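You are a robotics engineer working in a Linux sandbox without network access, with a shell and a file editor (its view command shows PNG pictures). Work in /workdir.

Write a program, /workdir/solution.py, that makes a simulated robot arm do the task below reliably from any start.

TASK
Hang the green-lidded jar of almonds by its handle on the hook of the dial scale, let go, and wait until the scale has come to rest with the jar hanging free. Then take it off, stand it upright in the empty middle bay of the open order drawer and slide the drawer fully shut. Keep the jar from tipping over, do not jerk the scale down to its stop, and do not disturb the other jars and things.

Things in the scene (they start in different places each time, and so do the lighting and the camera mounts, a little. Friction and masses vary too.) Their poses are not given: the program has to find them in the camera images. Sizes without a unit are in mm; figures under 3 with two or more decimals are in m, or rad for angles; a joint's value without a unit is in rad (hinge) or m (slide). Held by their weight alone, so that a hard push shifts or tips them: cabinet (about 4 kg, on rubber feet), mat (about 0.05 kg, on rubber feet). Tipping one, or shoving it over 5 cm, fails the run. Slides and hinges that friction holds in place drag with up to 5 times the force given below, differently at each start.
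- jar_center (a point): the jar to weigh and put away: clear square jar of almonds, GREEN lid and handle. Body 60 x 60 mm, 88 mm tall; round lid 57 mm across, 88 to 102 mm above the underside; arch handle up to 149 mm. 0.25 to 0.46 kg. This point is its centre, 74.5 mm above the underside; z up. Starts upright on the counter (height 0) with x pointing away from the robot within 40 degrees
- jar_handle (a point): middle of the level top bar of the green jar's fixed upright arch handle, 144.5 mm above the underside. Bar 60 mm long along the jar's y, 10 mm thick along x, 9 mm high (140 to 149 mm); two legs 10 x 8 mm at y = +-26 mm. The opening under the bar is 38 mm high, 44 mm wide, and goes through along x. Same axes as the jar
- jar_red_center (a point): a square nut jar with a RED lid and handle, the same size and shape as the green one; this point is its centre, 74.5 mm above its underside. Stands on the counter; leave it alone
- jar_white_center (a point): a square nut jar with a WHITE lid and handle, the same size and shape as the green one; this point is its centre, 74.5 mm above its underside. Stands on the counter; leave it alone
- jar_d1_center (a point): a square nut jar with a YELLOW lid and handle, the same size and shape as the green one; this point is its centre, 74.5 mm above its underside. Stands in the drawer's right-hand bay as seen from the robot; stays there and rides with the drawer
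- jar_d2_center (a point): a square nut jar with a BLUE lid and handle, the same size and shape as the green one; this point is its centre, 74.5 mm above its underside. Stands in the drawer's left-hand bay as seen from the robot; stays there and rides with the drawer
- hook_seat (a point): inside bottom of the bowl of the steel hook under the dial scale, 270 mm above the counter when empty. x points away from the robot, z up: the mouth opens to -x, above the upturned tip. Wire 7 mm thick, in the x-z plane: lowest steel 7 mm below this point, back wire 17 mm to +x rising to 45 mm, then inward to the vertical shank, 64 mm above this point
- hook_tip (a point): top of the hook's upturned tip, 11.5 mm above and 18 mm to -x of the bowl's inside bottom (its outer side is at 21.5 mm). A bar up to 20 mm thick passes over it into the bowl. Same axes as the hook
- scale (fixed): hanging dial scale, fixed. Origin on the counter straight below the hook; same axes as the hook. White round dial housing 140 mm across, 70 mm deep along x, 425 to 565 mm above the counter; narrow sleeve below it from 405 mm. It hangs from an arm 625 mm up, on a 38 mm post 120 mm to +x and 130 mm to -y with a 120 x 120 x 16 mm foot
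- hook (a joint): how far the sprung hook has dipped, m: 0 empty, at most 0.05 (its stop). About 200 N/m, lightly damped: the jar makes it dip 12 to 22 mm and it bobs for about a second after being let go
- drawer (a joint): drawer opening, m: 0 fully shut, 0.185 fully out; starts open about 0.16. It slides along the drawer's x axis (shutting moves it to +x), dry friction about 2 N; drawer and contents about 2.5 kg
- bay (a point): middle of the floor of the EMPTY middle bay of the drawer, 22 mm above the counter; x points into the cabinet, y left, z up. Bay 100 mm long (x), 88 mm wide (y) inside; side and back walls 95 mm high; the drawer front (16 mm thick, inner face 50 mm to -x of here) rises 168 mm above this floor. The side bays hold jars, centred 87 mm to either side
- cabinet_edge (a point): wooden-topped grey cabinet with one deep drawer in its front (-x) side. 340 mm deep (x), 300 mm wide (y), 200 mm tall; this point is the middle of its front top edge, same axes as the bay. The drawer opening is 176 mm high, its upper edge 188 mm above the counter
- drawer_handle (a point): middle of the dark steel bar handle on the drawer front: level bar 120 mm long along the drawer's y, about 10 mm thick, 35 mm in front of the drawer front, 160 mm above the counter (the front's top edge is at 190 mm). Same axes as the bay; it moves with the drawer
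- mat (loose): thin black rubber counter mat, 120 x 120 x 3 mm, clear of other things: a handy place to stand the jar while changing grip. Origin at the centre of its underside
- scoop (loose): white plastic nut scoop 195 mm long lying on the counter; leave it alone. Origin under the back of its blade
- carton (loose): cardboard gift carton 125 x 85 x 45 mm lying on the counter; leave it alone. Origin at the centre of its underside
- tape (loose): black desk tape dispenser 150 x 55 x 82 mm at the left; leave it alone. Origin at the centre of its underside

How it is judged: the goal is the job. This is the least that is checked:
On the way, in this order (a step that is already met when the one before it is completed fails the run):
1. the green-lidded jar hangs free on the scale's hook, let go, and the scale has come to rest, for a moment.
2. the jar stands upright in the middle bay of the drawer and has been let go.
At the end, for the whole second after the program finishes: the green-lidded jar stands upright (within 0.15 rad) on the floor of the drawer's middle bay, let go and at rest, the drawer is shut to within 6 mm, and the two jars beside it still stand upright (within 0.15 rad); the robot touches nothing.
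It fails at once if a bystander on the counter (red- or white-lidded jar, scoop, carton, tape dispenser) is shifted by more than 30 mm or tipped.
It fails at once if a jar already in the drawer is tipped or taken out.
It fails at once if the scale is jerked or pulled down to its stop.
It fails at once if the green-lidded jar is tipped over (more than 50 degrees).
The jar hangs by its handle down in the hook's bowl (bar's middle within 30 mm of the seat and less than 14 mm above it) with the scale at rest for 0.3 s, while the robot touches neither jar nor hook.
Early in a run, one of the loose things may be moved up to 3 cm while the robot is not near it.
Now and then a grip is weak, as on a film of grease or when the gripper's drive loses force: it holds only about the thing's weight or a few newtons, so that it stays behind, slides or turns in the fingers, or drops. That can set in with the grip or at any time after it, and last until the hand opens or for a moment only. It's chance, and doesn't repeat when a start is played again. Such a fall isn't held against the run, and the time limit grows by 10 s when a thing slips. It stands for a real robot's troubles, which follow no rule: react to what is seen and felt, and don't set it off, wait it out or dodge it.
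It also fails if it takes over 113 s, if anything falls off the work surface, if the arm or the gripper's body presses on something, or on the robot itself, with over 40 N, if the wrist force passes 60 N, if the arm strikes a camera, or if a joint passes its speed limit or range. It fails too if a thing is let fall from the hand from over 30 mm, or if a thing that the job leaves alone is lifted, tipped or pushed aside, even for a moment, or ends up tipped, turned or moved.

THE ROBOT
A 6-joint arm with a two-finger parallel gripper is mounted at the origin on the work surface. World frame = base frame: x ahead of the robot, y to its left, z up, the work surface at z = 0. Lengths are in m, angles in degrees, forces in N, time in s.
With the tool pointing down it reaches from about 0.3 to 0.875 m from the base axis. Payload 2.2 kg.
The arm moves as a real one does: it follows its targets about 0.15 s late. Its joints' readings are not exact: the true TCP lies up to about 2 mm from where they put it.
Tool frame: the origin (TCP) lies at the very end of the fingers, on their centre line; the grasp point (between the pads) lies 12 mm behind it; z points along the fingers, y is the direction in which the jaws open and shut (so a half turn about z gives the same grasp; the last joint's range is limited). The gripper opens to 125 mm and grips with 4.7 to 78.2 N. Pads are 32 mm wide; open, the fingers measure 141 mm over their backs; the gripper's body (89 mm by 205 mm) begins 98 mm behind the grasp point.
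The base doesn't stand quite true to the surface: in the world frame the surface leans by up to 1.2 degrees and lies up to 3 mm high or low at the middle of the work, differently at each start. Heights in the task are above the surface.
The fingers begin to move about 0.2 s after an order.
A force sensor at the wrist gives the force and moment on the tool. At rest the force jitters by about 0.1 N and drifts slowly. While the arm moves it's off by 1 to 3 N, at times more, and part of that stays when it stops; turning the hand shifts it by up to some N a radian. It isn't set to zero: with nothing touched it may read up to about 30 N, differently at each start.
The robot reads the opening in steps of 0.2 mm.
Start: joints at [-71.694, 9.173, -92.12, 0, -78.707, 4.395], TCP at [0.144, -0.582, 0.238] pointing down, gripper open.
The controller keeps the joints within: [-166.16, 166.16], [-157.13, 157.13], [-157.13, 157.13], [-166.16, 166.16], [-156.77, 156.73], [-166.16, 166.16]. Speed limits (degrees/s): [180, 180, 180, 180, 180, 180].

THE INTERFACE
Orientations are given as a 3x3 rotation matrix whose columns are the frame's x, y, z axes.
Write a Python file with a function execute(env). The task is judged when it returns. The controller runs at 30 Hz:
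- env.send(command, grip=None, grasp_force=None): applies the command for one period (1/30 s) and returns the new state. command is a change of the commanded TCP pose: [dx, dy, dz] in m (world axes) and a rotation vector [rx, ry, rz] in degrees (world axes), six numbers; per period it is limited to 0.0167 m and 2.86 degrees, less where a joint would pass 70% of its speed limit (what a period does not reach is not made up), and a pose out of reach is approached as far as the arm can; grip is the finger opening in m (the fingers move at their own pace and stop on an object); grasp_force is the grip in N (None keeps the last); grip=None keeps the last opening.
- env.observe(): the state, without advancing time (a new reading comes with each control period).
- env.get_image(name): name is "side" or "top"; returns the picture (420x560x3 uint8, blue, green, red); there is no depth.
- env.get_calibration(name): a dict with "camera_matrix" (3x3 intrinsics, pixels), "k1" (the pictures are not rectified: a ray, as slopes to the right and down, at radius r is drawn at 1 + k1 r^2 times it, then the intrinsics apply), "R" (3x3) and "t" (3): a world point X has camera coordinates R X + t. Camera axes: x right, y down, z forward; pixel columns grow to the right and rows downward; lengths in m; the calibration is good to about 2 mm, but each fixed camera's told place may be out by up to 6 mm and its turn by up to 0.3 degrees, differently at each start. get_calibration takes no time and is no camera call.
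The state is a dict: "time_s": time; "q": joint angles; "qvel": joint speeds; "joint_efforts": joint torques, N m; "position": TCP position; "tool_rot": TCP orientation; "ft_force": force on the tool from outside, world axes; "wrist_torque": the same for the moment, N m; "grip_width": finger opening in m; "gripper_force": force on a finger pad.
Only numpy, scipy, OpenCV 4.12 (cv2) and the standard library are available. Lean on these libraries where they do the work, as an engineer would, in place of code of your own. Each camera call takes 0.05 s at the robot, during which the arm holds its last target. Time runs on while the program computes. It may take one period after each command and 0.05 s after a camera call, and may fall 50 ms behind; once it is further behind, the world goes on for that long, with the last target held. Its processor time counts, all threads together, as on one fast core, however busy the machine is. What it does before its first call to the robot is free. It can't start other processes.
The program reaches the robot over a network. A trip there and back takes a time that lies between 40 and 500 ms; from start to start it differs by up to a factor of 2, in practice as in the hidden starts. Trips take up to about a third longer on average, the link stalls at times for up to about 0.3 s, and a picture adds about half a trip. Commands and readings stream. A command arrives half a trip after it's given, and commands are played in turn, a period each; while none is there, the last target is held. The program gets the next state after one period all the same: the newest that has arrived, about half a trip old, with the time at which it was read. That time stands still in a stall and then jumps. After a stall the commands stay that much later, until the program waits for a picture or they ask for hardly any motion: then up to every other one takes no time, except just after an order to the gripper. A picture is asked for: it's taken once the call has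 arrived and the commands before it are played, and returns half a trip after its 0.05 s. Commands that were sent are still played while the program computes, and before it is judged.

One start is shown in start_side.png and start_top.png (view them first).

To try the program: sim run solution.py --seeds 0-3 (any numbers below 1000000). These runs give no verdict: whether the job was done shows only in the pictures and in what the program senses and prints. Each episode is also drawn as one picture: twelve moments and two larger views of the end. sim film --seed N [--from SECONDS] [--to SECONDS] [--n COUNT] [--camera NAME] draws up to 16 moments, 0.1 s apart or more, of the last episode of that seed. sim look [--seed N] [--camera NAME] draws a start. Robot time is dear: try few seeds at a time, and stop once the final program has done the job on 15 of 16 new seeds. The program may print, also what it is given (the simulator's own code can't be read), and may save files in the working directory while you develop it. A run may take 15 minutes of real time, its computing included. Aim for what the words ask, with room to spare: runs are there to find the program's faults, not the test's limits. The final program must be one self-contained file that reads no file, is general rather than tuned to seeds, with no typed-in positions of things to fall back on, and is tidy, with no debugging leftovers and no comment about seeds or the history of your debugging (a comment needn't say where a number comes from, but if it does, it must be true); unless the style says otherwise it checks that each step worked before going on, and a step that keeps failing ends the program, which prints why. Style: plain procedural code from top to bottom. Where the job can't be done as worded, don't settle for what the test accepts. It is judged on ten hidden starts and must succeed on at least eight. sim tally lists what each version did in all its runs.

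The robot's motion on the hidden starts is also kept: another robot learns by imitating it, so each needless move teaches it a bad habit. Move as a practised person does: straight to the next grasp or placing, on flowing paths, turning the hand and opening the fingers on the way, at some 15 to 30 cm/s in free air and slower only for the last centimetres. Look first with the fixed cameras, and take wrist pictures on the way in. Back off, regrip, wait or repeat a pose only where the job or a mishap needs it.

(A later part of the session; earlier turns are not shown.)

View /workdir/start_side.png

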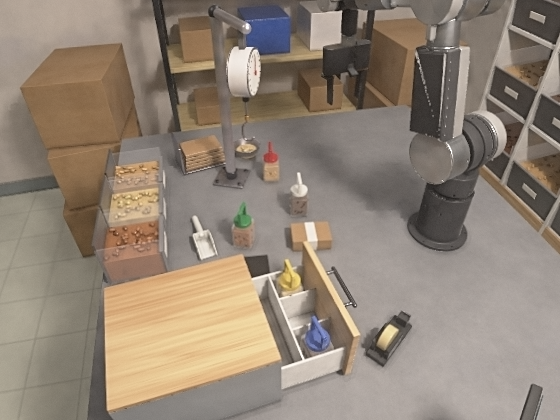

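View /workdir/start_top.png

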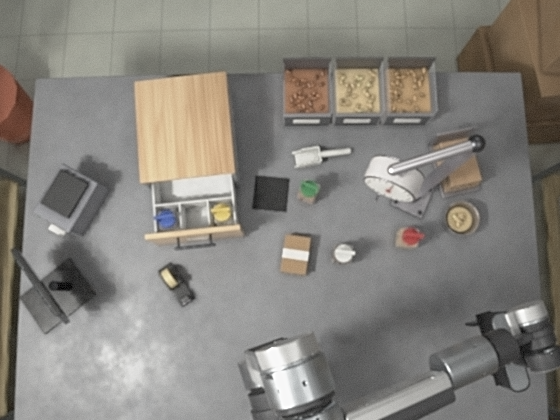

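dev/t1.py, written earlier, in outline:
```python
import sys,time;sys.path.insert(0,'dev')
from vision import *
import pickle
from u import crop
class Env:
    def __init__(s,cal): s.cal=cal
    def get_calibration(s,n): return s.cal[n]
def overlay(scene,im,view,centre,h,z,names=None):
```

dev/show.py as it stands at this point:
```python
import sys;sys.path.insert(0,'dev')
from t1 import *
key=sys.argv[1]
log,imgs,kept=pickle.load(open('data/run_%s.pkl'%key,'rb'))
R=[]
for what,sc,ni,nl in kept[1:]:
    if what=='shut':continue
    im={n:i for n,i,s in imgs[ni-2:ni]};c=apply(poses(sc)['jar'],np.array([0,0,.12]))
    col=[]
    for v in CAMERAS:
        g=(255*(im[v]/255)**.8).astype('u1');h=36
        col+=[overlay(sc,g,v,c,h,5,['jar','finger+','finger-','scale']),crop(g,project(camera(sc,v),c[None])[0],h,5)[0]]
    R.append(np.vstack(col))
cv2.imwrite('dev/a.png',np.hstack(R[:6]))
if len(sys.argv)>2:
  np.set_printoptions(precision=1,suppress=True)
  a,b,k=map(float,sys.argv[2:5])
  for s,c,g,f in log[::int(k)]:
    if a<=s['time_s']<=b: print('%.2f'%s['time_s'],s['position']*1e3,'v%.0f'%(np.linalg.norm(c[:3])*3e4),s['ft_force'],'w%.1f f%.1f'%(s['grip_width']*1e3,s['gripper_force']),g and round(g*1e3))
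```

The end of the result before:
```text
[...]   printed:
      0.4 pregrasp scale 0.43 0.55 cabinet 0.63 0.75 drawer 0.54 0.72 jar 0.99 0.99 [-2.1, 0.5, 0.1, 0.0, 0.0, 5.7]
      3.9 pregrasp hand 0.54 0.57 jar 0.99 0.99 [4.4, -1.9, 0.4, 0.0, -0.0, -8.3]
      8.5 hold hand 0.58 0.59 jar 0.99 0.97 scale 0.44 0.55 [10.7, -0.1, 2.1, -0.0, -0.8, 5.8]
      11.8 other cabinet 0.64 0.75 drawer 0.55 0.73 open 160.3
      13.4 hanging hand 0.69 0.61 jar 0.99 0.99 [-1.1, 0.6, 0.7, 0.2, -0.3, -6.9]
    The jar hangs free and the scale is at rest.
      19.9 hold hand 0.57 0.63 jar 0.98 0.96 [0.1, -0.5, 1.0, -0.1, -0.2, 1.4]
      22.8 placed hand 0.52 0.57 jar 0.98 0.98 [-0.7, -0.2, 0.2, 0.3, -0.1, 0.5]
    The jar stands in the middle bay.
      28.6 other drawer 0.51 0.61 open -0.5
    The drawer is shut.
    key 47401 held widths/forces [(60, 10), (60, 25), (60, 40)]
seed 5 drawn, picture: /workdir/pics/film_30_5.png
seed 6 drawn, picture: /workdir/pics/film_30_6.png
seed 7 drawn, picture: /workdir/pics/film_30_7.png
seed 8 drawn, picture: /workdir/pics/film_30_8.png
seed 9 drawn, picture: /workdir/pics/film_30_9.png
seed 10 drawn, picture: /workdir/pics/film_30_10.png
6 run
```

```bash
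cd /workdir; sed -i "s/if what=='shut':continue/if what=='other':continue/" dev/show.py; python3 dev/show.py 42291 3.5 8.5 3; cp dev/a.png dev/b.png; python3 dev/show.py 8109 6.5 10.5 2; python3 dev/show.py 47401 3.9 8 3
```

View /workdir/dev/b.png

View /workdir/dev/a.png

```text
4.11 [ 446.6 -423.5  189.7] v1 [-6.   8.8 -0.1] w92.0 f0.0 92
4.20 [ 446.6 -423.5  189.7] v27 [-6.   9.  -0.4] w92.0 f0.0 92
4.31 [ 446.6 -423.5  189.7] v86 [-6.3  8.9 -0.4] w92.0 f0.0 92
4.41 [ 446.6 -423.6  189.7] v136 [-6.3  9.  -0.4] w92.0 f0.0 92
4.51 [ 447.4 -423.8  189.1] v150 [-6.7  8.7  0.4] w92.0 f0.0 92
4.60 [ 449.8 -424.2  185.6] v144 [-6.9  8.5  1.1] w92.0 f0.0 92
4.71 [ 455.  -424.8  175.9] v115 [-7.1  9.3  1.1] w92.0 f0.0 92
4.81 [ 461.9 -427.6  164.9] v77 [-5.3  9.1  0.2] w92.0 f0.0 92
4.91 [ 468.8 -430.4  152.3] v50 [-5.2  9.7 -1.2] w92.0 f0.0 92
5.00 [ 474.2 -432.9  141.1] v29 [-5.2  9.2 -0.7] w92.0 f0.0 92
5.10 [ 479.  -435.3  131.8] v8 [-5.2  8.2 -1.4] w92.0 f0.0 92
5.20 [ 482.9 -437.6  126.7] v0 [-6.5  8.8 -1. ] w92.0 f0.0 92
5.31 [ 485.8 -439.4  123.7] v0 [-5.9  9.1 -0.8] w92.0 f0.0 40
5.41 [ 487.1 -440.1  121.9] v0 [-6.1  9.1 -0.6] w92.0 f0.0 40
5.51 [ 487.6 -440.4  121.3] v0 [-6.2  8.9 -0. ] w92.0 f0.0 40
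5.60 [ 487.9 -440.6  121.4] v0 [-6.4  8.9 -0.3] w92.0 f0.0 40
5.71 [ 487.9 -440.6  121.3] v0 [-6.7  8.8  0.3] w79.0 f0.8 40
5.81 [ 488.1 -440.8  121.4] v0 [-6.6  9.5  1.8] w59.3 f39.9 40
5.91 [ 488.1 -440.7  121.4] v5 [-6.5  8.9  0.3] w59.3 f39.9 40
6.00 [ 488.2 -440.8  121.4] v24 [-6.5  9.2  1. ] w59.3 f39.9 40
6.11 [ 488.2 -440.8  121.3] v69 [-6.8  9.3  1.4] w59.3 f39.9 40
6.21 [ 488.2 -440.8  121.3] v154 [-6.6  9.3  1.4] w59.3 f39.9 40
6.31 [ 488.  -440.8  121.4] v233 [-6.   8.  -0.6] w59.3 f39.9 40
6.40 [ 486.4 -438.7  121.9] v263 [-6.6  9.7 -4.2] w59.3 f40.0 40
6.51 [ 485.7 -437.9  130.1] v267 [-6.6 10.2 -6. ] w59.3 f40.0 40
6.61 [ 487.3 -439.1  149.1] v270 [-6.7  7.1 -4.9] w59.3 f40.0 40
6.71 [ 488.6 -437.5  172.9] v269 [-6.5  9.3 -3.5] w59.3 f40.0 40
6.81 [ 489.7 -431.3  198.2] v243 [-4.7  8.2 -0.7] w59.3 f40.0 40
6.90 [ 490.8 -422.4  221. ] v224 [-6.3  7.1 -2.8] w59.3 f40.0 40
7.01 [ 492.  -410.4  247.6] v256 [-7.   9.5 -2.7] w59.3 f40.0 40
7.11 [ 494.2 -398.9  271.5] v270 [-7.7  9.7 -1. ] w59.3 f40.0 40
7.21 [ 499.5 -385.4  290.5] v268 [-6.   7.9 -2.1] w59.3 f40.0 40
7.31 [ 509.  -367.3  300.3] v239 [-7.2  9.3 -1.3] w59.3 f40.0 40
7.41 [ 522.4 -346.2  304.3] v181 [-5.7  9.   0.2] w59.3 f40.0 40
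7.51 [ 535.4 -322.8  302.9] v112 [-6.4  8.4 -4.1] w59.3 f40.0 40
7.61 [ 549.6 -300.8  302.5] v44 [-6.6  8.7 -3.2] w59.3 f40.0 40
7.70 [ 562.6 -284.1  301. ] v5 [-4.8 10.5 -1.3] w59.3 f40.0 40
7.80 [ 573.  -271.   295.3] v0 [-5.5 10.1 -2.8] w59.3 f40.0 40
7.91 [ 580.  -263.7  289.2] v0 [-5.7  9.8 -3.2] w59.3 f40.0 40
8.01 [ 582.9 -262.1  286.3] v0 [-5.7  9.1 -3.6] w59.3 f40.0 40
8.11 [ 583.6 -262.2  285.3] v0 [-6.2  9.  -2.9] w59.3 f40.0 40
6.56 [659.5  34.2 179.2] v144 [-4.8  1.8 -4.7] w92.0 f0.0 92
6.62 [665.3  36.4 171.9] v129 [-5.9  1.6 -5.4] w92.0 f0.0 92
6.70 [671.8  38.1 163.3] v104 [-4.5  0.7 -4.9] w92.0 f0.0 92
6.77 [677.2  38.3 155. ] v78 [-5.1  0.3 -4.8] w92.0 f0.0 92
6.83 [682.   37.8 146.6] v59 [-4.9  0.9 -4.9] w92.0 f0.0 92
6.90 [686.2  37.1 138.6] v44 [-4.5  0.7 -5.1] w92.0 f0.0 92
6.97 [689.7  36.2 132. ] v30 [-5.3  0.7 -5.3] w92.0 f0.0 92
7.03 [692.7  35.2 127.1] v15 [-5.3  0.1 -5.8] w92.0 f0.0 92
7.10 [695.3  34.5 123.8] v4 [-5.  -0.  -5.9] w92.0 f0.0 92
7.16 [697.1  34.1 121.8] v0 [-5.  -0.3 -5.2] w92.0 f0.0 92
7.23 [698.7  33.6 119.8] v0 [-5.2  0.4 -5.5] w92.0 f0.0 40
7.29 [699.4  33.3 118.8] v0 [-5.1  0.  -5.3] w92.0 f0.0 40
7.37 [699.9  33.1 118.3] v0 [-5.4 -0.2 -5.3] w92.0 f0.0 40
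7.43 [700.2  33.1 118.2] v0 [-5.4  0.3 -4.9] w92.0 f0.0 40
7.50 [700.4  33.1 118.3] v0 [-5.4  0.3 -5.1] w92.0 f0.0 40
7.57 [700.3  33.1 118.1] v0 [-5.4  0.4 -4.8] w84.3 f0.0 40
7.63 [700.3  33.1 118.1] v0 [-5.5  0.5 -5. ] w68.6 f0.0 40
7.70 [700.3  33.  118. ] v0 [-5.6  0.4 -3.9] w59.7 f40.0 40
7.77 [700.3  33.  117.9] v2 [-5.8  0.6 -4.1] w59.7 f40.0 40
7.83 [700.4  33.  118. ] v10 [-5.9  0.6 -4.1] w59.7 f40.0 40
7.90 [700.4  33.  117.9] v24 [-5.1  0.4 -4.2] w59.9 f18.0 40
7.97 [700.4  33.  117.9] v50 [-5.3  0.2 -4.3] w59.9 f15.4 40
8.03 [700.4  33.  117.9] v96 [-5.3  0.2 -4.2] w59.9 f15.3 40
8.10 [700.4  33.  117.9] v156 [-5.5  0.2 -5.1] w59.9 f15.3 40
8.17 [699.9  32.9 118. ] v212 [-4.9  0.4 -6.7] w59.9 f15.3 40
8.23 [699.   32.5 119.8] v245 [-4.3  0.5 -7.9] w59.9 f15.3 40
8.30 [698.8  32.1 124.9] v257 [-4.9  0.3 -7.3] w59.9 f15.3 40
8.37 [699.1  31.7 133.9] v262 [-5.1  0.3 -8.2] w59.9 f15.3 40
8.43 [699.6  31.1 146.7] v268 [-5.1  0.1 -8.2] w59.7 f15.2 40
8.50 [699.5  30.2 162.2] v270 [-5.9  1.6 -4.7] w48.9 f0.0 40
8.56 [698.6  28.2 176.9] v0 [-5.   0.8 -3.8] w42.6 f0.0 76
8.62 [695.5  23.5 193.2] v0 [-5.2  1.2 -5.1] w40.6 f0.0 76
8.70 [690.1  16.1 210.5] v0 [-6.3  1.3 -4.8] w40.2 f0.0 76
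8.76 [687.6  11.2 223. ] v0 [-7.3 -0.2 -2.2] w40.0 f0.0 76
8.83 [686.5   8.5 231.1] v0 [-5.1 -0.1 -2.2] w40.0 f0.0 76
8.90 [683.5   6.9 229.8] v0 [-4.5  0.6 -5. ] w45.9 f0.0 76
8.97 [682.    6.3 228.3] v0 [-5.7  0.2 -6.4] w61.3 f0.0 76
9.03 [682.6   6.3 229.4] v0 [-5.2  0.4 -5. ] w72.3 f0.0 76
9.10 [682.3   6.2 229. ] v1 [-5.6  0.2 -5.2] w75.1 f0.0 76
9.17 [681.7   6.  228.3] v13 [-5.5  0.3 -5.2] w75.8 f0.0 76
9.23 [681.9   6.1 228.7] v44 [-5.   0.3 -4.6] w76.0 f0.0 76
9.30 [681.8   6.  228.5] v86 [-5.4  0.1 -5. ] w76.0 f0.0 76
9.36 [681.6   6.  228.3] v123 [-5.   0.5 -5.2] w76.0 f0.0 76
9.43 [681.1   5.7 228.3] v145 [-5.2  0.  -5.4] w76.0 f0.0 76
9.49 [679.5   5.2 229.2] v150 [-5.2  0.3 -6.2] w76.0 f0.0 76
9.56 [677.1   4.7 232.6] v150 [-4.7 -0.9 -6.4] w76.0 f0.0 76
9.63 [673.6   5.6 239.6] v150 [-5.6  0.7 -5.5] w76.0 f0.0 76
9.70 [669.8   7.  248. ] v145 [-4.6  0.2 -5.6] w76.0 f0.0 76
9.77 [665.5   8.6 257. ] v123 [-5.1  0.2 -4.6] w76.0 f0.0 76
9.83 [660.6  10.1 265.8] v86 [-5.  -0.5 -4.4] w76.0 f0.0 76
9.90 [655.5  11.5 274.1] v44 [-4.5  0.  -4. ] w76.0 f0.0 76
9.97 [650.4  12.8 281.8] v13 [-5.6  0.5 -5.2] w76.0 f0.0 76
10.03 [645.7  13.9 288.5] v1 [-5.1  0.1 -4.7] w76.0 f0.0 76
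10.10 [642.2  14.7 293.8] v0 [-6.4 -0.  -4.3] w76.0 f0.0 76
10.17 [640.4  15.3 297.8] v0 [-6.   0.5 -3.8] w76.0 f0.0 76
10.23 [639.4  15.6 299.7] v0 [-5.4  0.6 -4.4] w76.0 f0.0 76
10.30 [638.7  15.5 299.9] v0 [-5.   0.1 -4.9] w76.0 f0.0 76
4.15 [ 439.5 -422.4  194.3] v5 [ 3.7 10.4  7.4] w92.0 f0.0 92
4.26 [ 439.5 -422.3  194.2] v44 [ 3.7 10.5  7.4] w92.0 f0.0 92
4.36 [ 439.5 -422.3  194.2] v106 [ 3.5 10.5  7.3] w92.0 f0.0 92
4.46 [ 440.2 -422.6  193.7] v145 [3.2 9.9 7.7] w92.0 f0.0 92
4.56 [ 442.7 -423.3  190.3] v150 [ 3.2 10.1  8.4] w92.0 f0.0 92
4.66 [ 447.3 -423.9  181.4] v143 [2.8 9.9 8.1] w92.0 f0.0 92
4.76 [ 453.3 -424.8  168.8] v113 [ 3.3 11.   7.2] w92.0 f0.0 92
4.86 [ 460.1 -426.6  155.6] v75 [ 4.3 10.9  7.5] w92.0 f0.0 92
4.96 [ 466.5 -428.6  143.2] v49 [ 4.5 10.5  6.4] w92.0 f0.0 92
5.06 [ 471.8 -430.9  133.4] v27 [3.8 9.  6.9] w92.0 f0.3 92
5.16 [ 475.8 -432.5  127.1] v7 [ 2.3 10.   7.3] w92.0 f0.3 92
5.26 [ 478.6 -433.6  123.3] v0 [ 3.2 10.1  7.2] w92.0 f0.2 92
5.36 [ 480.2 -434.2  121. ] v0 [ 3.7 10.2  7. ] w92.0 f0.2 40
5.45 [ 480.8 -434.4  120.2] v0 [ 3.6 10.2  6.9] w92.0 f0.1 40
5.55 [ 481.1 -434.6  120.1] v0 [ 3.4 10.4  7.1] w92.0 f0.1 40
5.66 [ 481.3 -435.6  120.6] v0 [2.9 9.1 8.3] w84.3 f0.6 40
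5.76 [ 481.7 -435.7  121. ] v0 [3.3 8.8 7.9] w59.9 f10.7 40
5.86 [ 482.  -435.2  120.9] v2 [ 3.2 11.3 10.4] w59.7 f39.8 40
5.96 [ 482.  -435.2  120.9] v16 [ 3.  11.5 11.1] w59.7 f39.8 40
6.06 [ 482.1 -435.2  120.9] v45 [ 2.8 11.6 11.8] w59.7 f39.8 40
6.16 [ 482.  -435.1  120.9] v110 [ 3.1 10.9 11.5] w59.7 f39.8 40
6.26 [ 481.3 -434.9  121. ] v199 [5.6 9.  7.8] w59.7 f39.8 40
6.36 [ 478.6 -431.6  121.5] v255 [ 3.3 11.   0.8] w59.7 f39.9 40
6.46 [ 478.3 -430.6  131.2] v266 [ 2.4 10.7  2.2] w59.7 f39.9 40
6.56 [ 481.1 -433.2  153.6] v269 [2.5 9.4 2.8] w59.7 f39.9 40
6.66 [ 482.7 -431.1  178.7] v270 [4.6 8.7 2.1] w59.7 f39.9 40
6.76 [ 483.9 -424.   203.6] v258 [2.8 9.5 3.2] w59.7 f39.9 40
6.86 [ 485.4 -414.2  228.7] v224 [ 3.6 10.3  5.2] w59.7 f39.9 40
6.96 [ 487.  -403.6  253.5] v239 [ 3.8 10.8  4.2] w59.7 f39.9 40
7.06 [ 490.2 -392.5  276.6] v267 [4.8 9.5 4.4] w59.7 f39.9 40
7.16 [ 496.8 -378.   293.1] v269 [2.6 8.5 3.3] w59.7 f39.9 40
7.25 [ 506.9 -360.9  301.4] v250 [4.  7.5 4.4] w59.7 f39.9 40
7.36 [ 519.6 -335.9  301.9] v197 [3.2 9.8 3.8] w59.7 f39.9 40
7.46 [ 533.  -312.9  300.8] v128 [ 3.4 12.   2.7] w59.7 f39.9 40
7.56 [ 547.  -292.3  300.3] v59 [ 3.  11.5  4.8] w59.7 f39.9 40
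7.66 [ 559.5 -276.7  297.4] v11 [ 4.9 10.9  3.9] w59.7 f39.9 40
7.76 [ 567.8 -267.2  291.8] v0 [ 3.9 11.2  3.9] w59.7 f39.9 40
7.86 [ 572.4 -263.5  288. ] v0 [ 4.  11.1  3.5] w59.7 f39.9 40
7.96 [ 574.  -263.3  286.3] v0 [ 3.3 10.4  3.5] w59.7 f39.9 40
```

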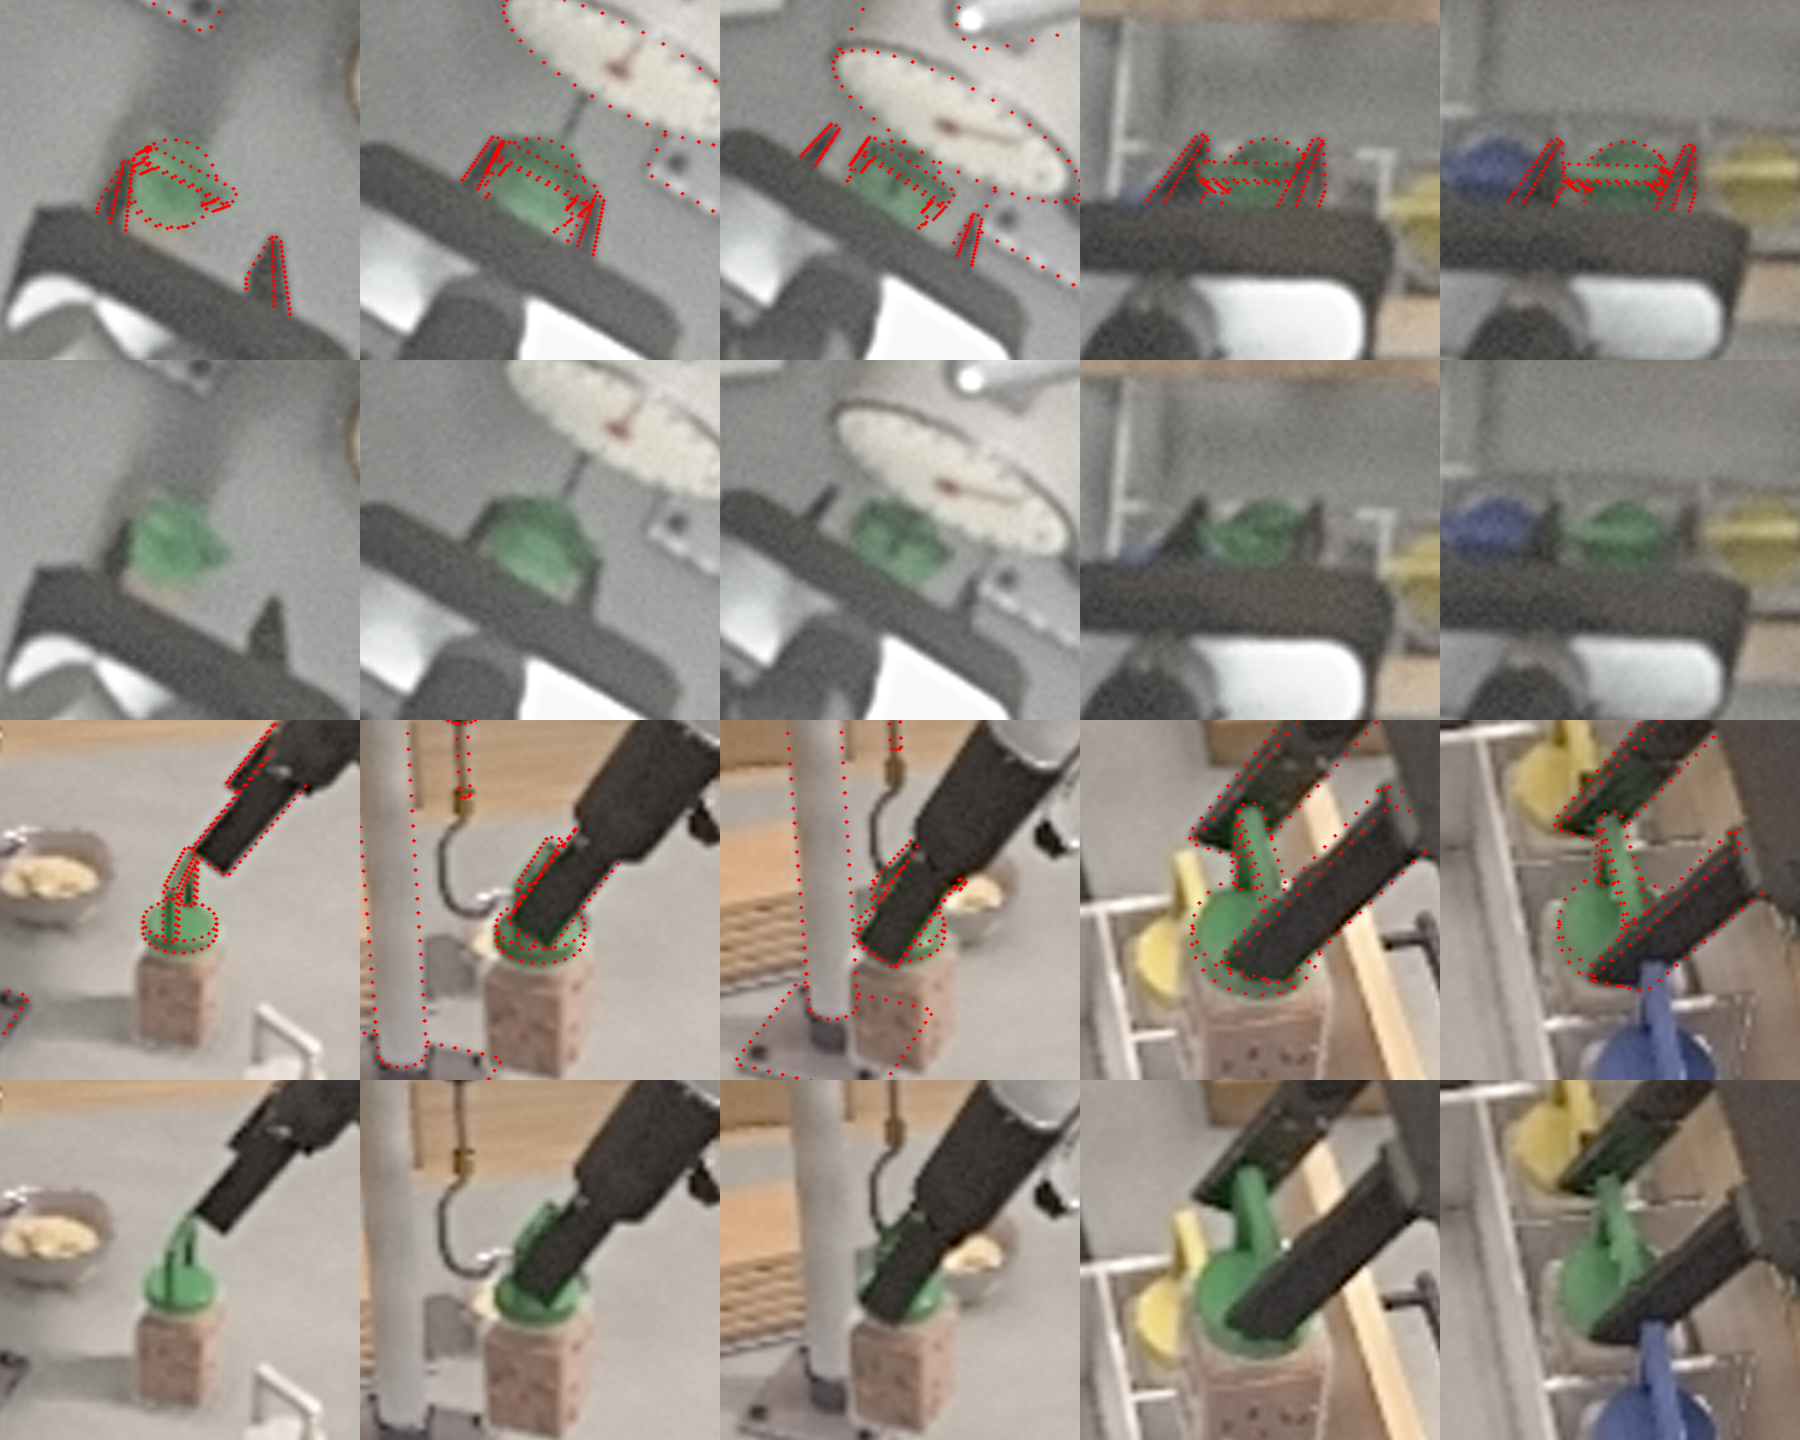

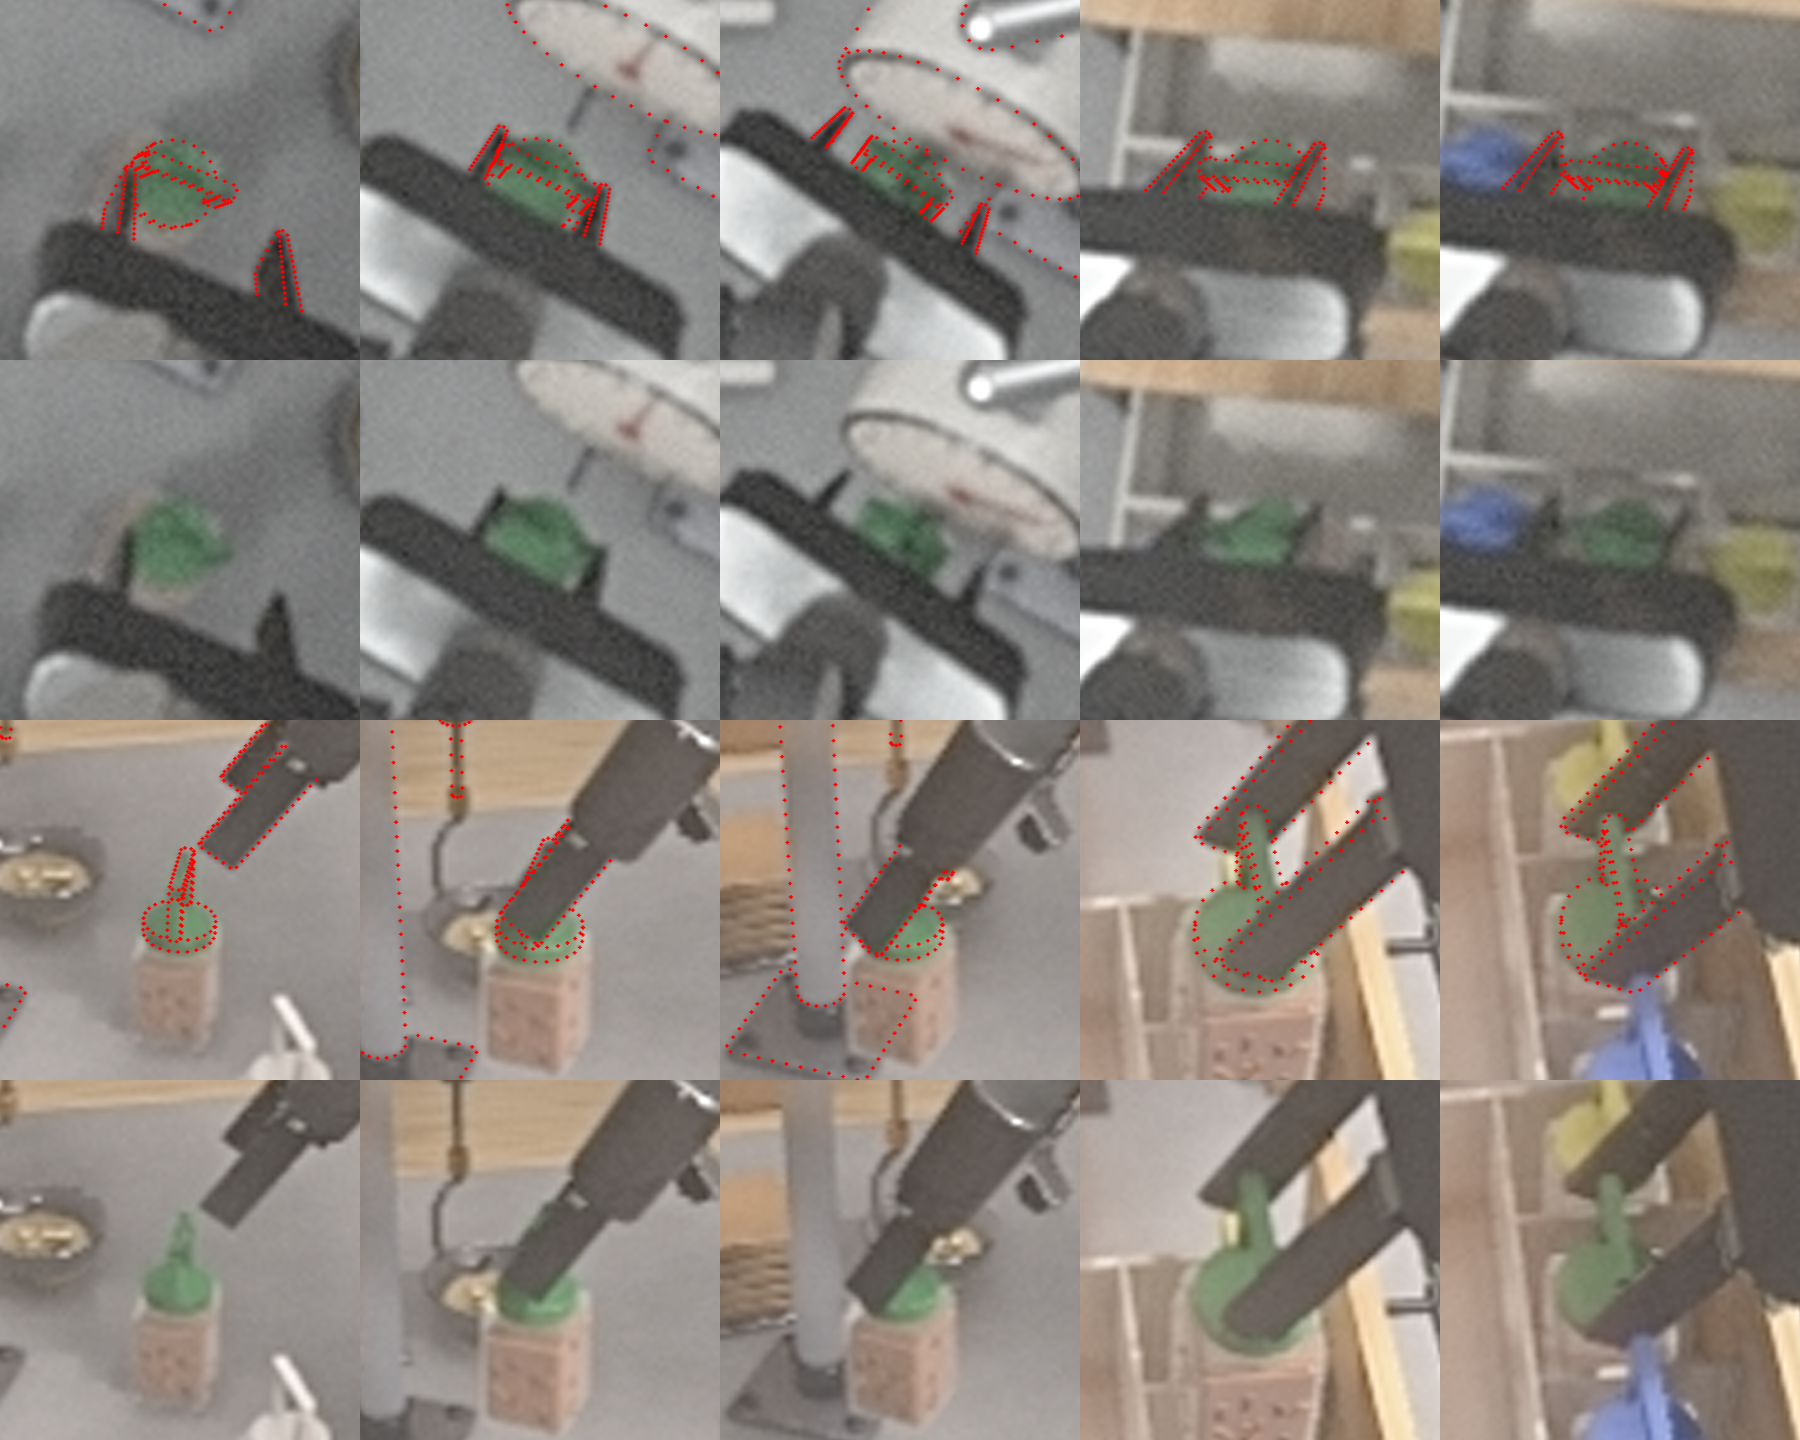

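```bash
cd /workdir; sim film --seed 6 --from 2.6 --to 5.6 --n 16 --camera top; sim film --seed 10 --from 2.6 --to 5.6 --n 16 --camera top;  python3 - <<'E'
import sys,glob;sys.path.insert(0,'dev')
from t1 import *
for f in glob.glob('data/run_*')+glob.glob('data/old/run_*'):
    log,imgs,kept=pickle.load(open(f,'rb'));a,b=kept[0],kept[1]
    print(f,'%.1f'%imgs[b[2]-1][2]['time_s'],(poses(a[1])['jar'][:2,3]*1e3),(poses(b[1])['jar'][:2,3]-poses(a[1])['jar'][:2,3])*1e3,round(heading(poses(a[1])['jar'])/DEG),round(heading(poses(b[1])['jar'])/DEG))
E
```

```text
picture: /workdir/pics/part_0_6.png
picture: /workdir/pics/part_1_10.png
data/run_54289.pkl 5.7 [ 629.4 -117.9] [17.1  7.2] -17 -16
data/run_20050.pkl 5.9 [662.7  29.8] [-25.9  14.5] -12 -16
data/run_47401.pkl 3.9 [ 467.  -427.8] [ 1.4 -1.7] -22 -21
data/run_22618.pkl 6.1 [669.9  27.8] [-12.7  -5.1] -19 -15
data/run_8109.pkl 5.7 [672.6  27. ] [14.6  7.3] -10 -9
data/run_42291.pkl 3.9 [ 475.7 -437.5] [0.7 2.5] -27 -27
data/old/run_17599.pkl 4.0 [ 469.1 -430.2] [19.6 -8.3] -19 -7
data/old/run_26518.pkl 5.1 [664.6  24. ] [  1.2 -15.1] -15 -8
data/old/run_18837.pkl 4.3 [ 473.4 -427.6] [22.6 -7.3] -23 -19
data/old/run_1275.pkl 3.9 [ 475.9 -422. ] [ 26.2 -12.9] -19 -7
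data/old/run_40353.pkl 5.2 [ 651.5 -102.4] [ 9.1 10.7] -24 -24
```

View /workdir/pics/part_0_6.png

View /workdir/pics/part_1_10.png

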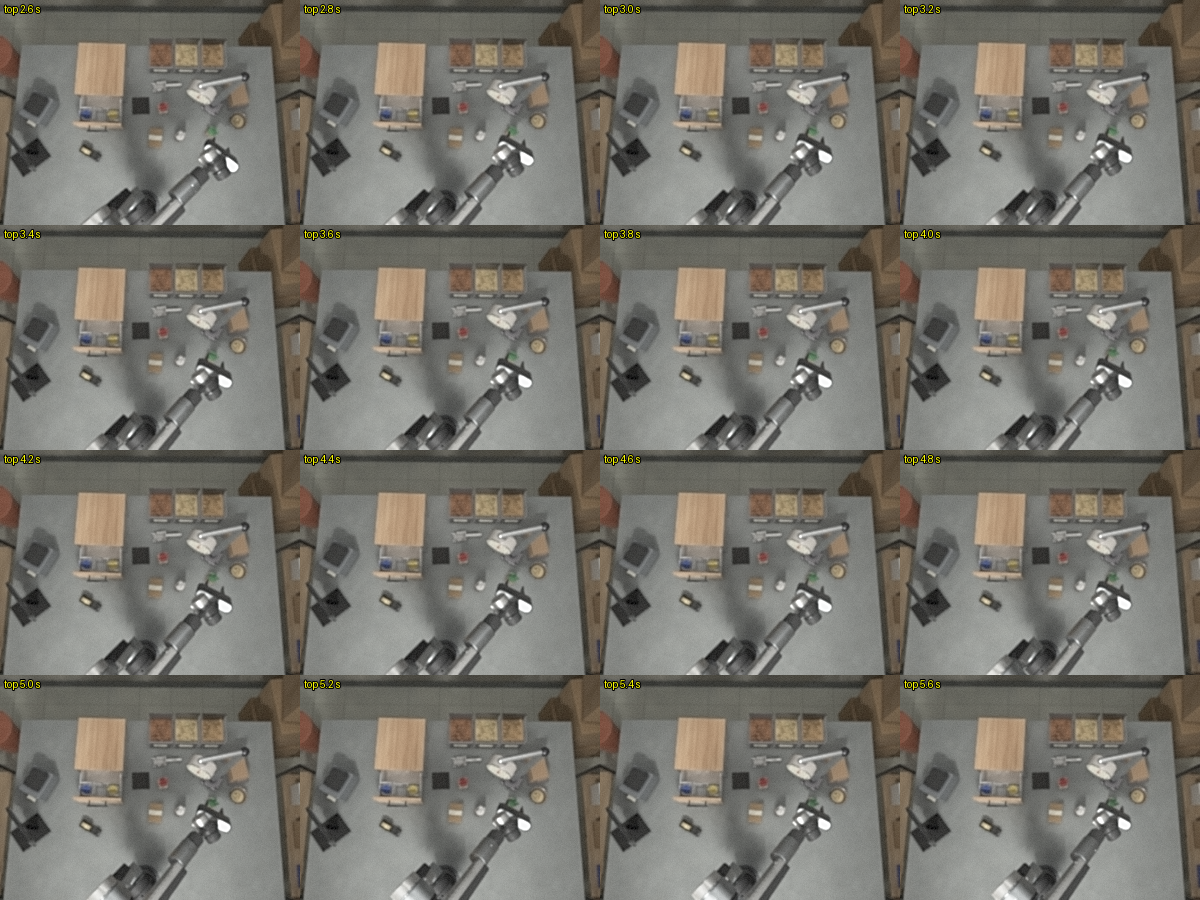

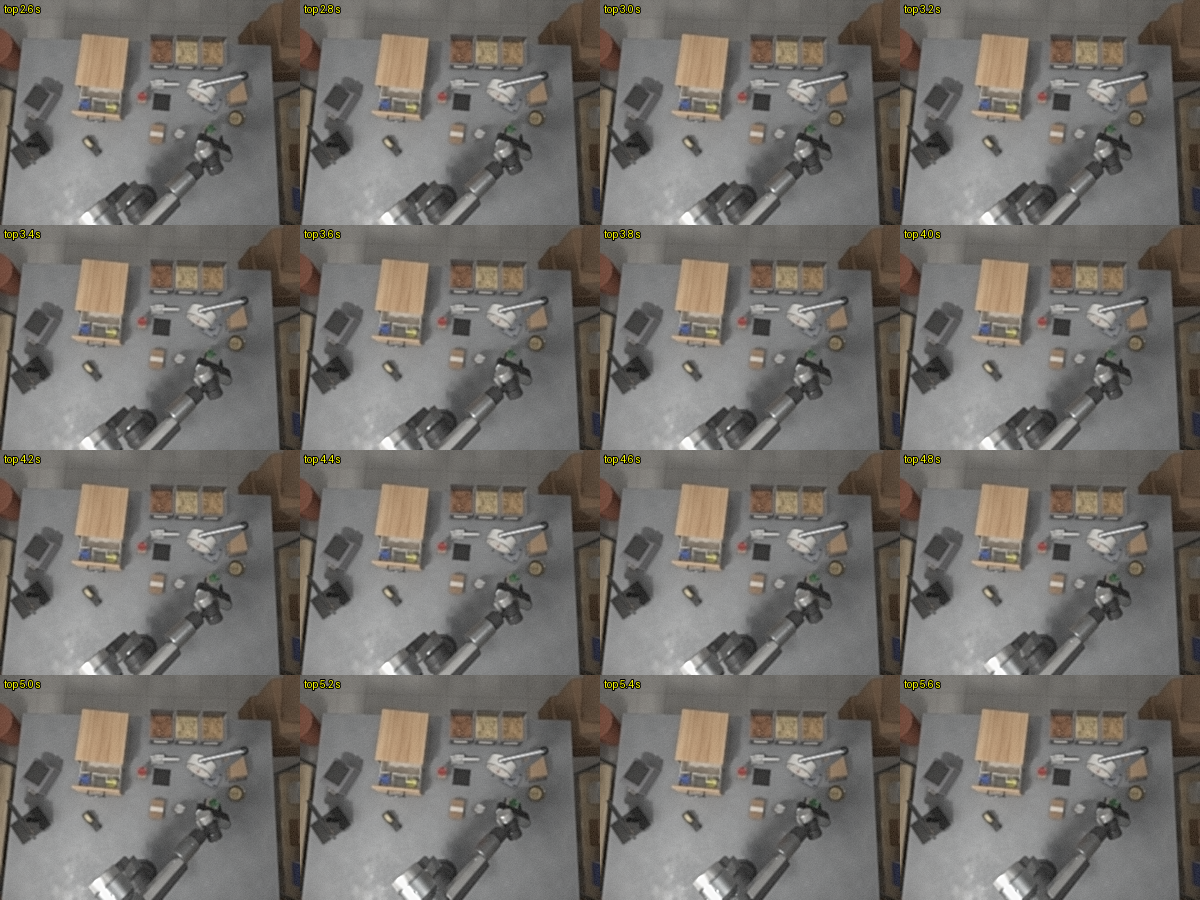

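```bash
cd /workdir; python3 - <<'E'
import cv2,numpy as np
for f in('pics/part_0_6.png','pics/part_1_10.png'):
    im=cv2.imread(f).astype('f4');o=[]
    for i in range(16):
        t=im[i//4*225:i//4*225+225,i%4*300:i%4*300+300][110:150,195:235];g=np.maximum(t[...,1]-np.maximum(t[...,0],t[...,2])-8,0);v,u=np.mgrid[:40,:40]
        o.append('%.1f:(%.1f,%.1f)'%(2.6+.2*i,(g*u).sum()/g.sum(),(g*v).sum()/g.sum()))
    print(*o)
E
```

```text
2.6:(17.4,20.7) 2.8:(17.6,20.6) 3.0:(17.5,20.9) 3.2:(17.5,20.9) 3.4:(17.4,20.9) 3.6:(17.4,20.9) 3.8:(17.4,20.9) 4.0:(17.8,17.3) 4.2:(17.8,17.3) 4.4:(17.8,17.3) 4.6:(17.8,17.3) 4.8:(17.8,17.2) 5.0:(17.6,17.2) 5.2:(17.4,17.3) 5.4:(17.3,17.5) 5.6:(17.3,17.4)
2.6:(15.1,18.7) 2.8:(15.0,18.7) 3.0:(15.1,18.7) 3.2:(15.0,18.7) 3.4:(15.0,18.7) 3.6:(15.0,18.7) 3.8:(15.1,18.6) 4.0:(15.1,18.6) 4.2:(18.4,17.6) 4.4:(18.4,17.6) 4.6:(18.4,17.6) 4.8:(18.4,17.7) 5.0:(18.8,17.9) 5.2:(18.8,17.7) 5.4:(18.9,17.7) 5.6:(18.7,17.6)
```

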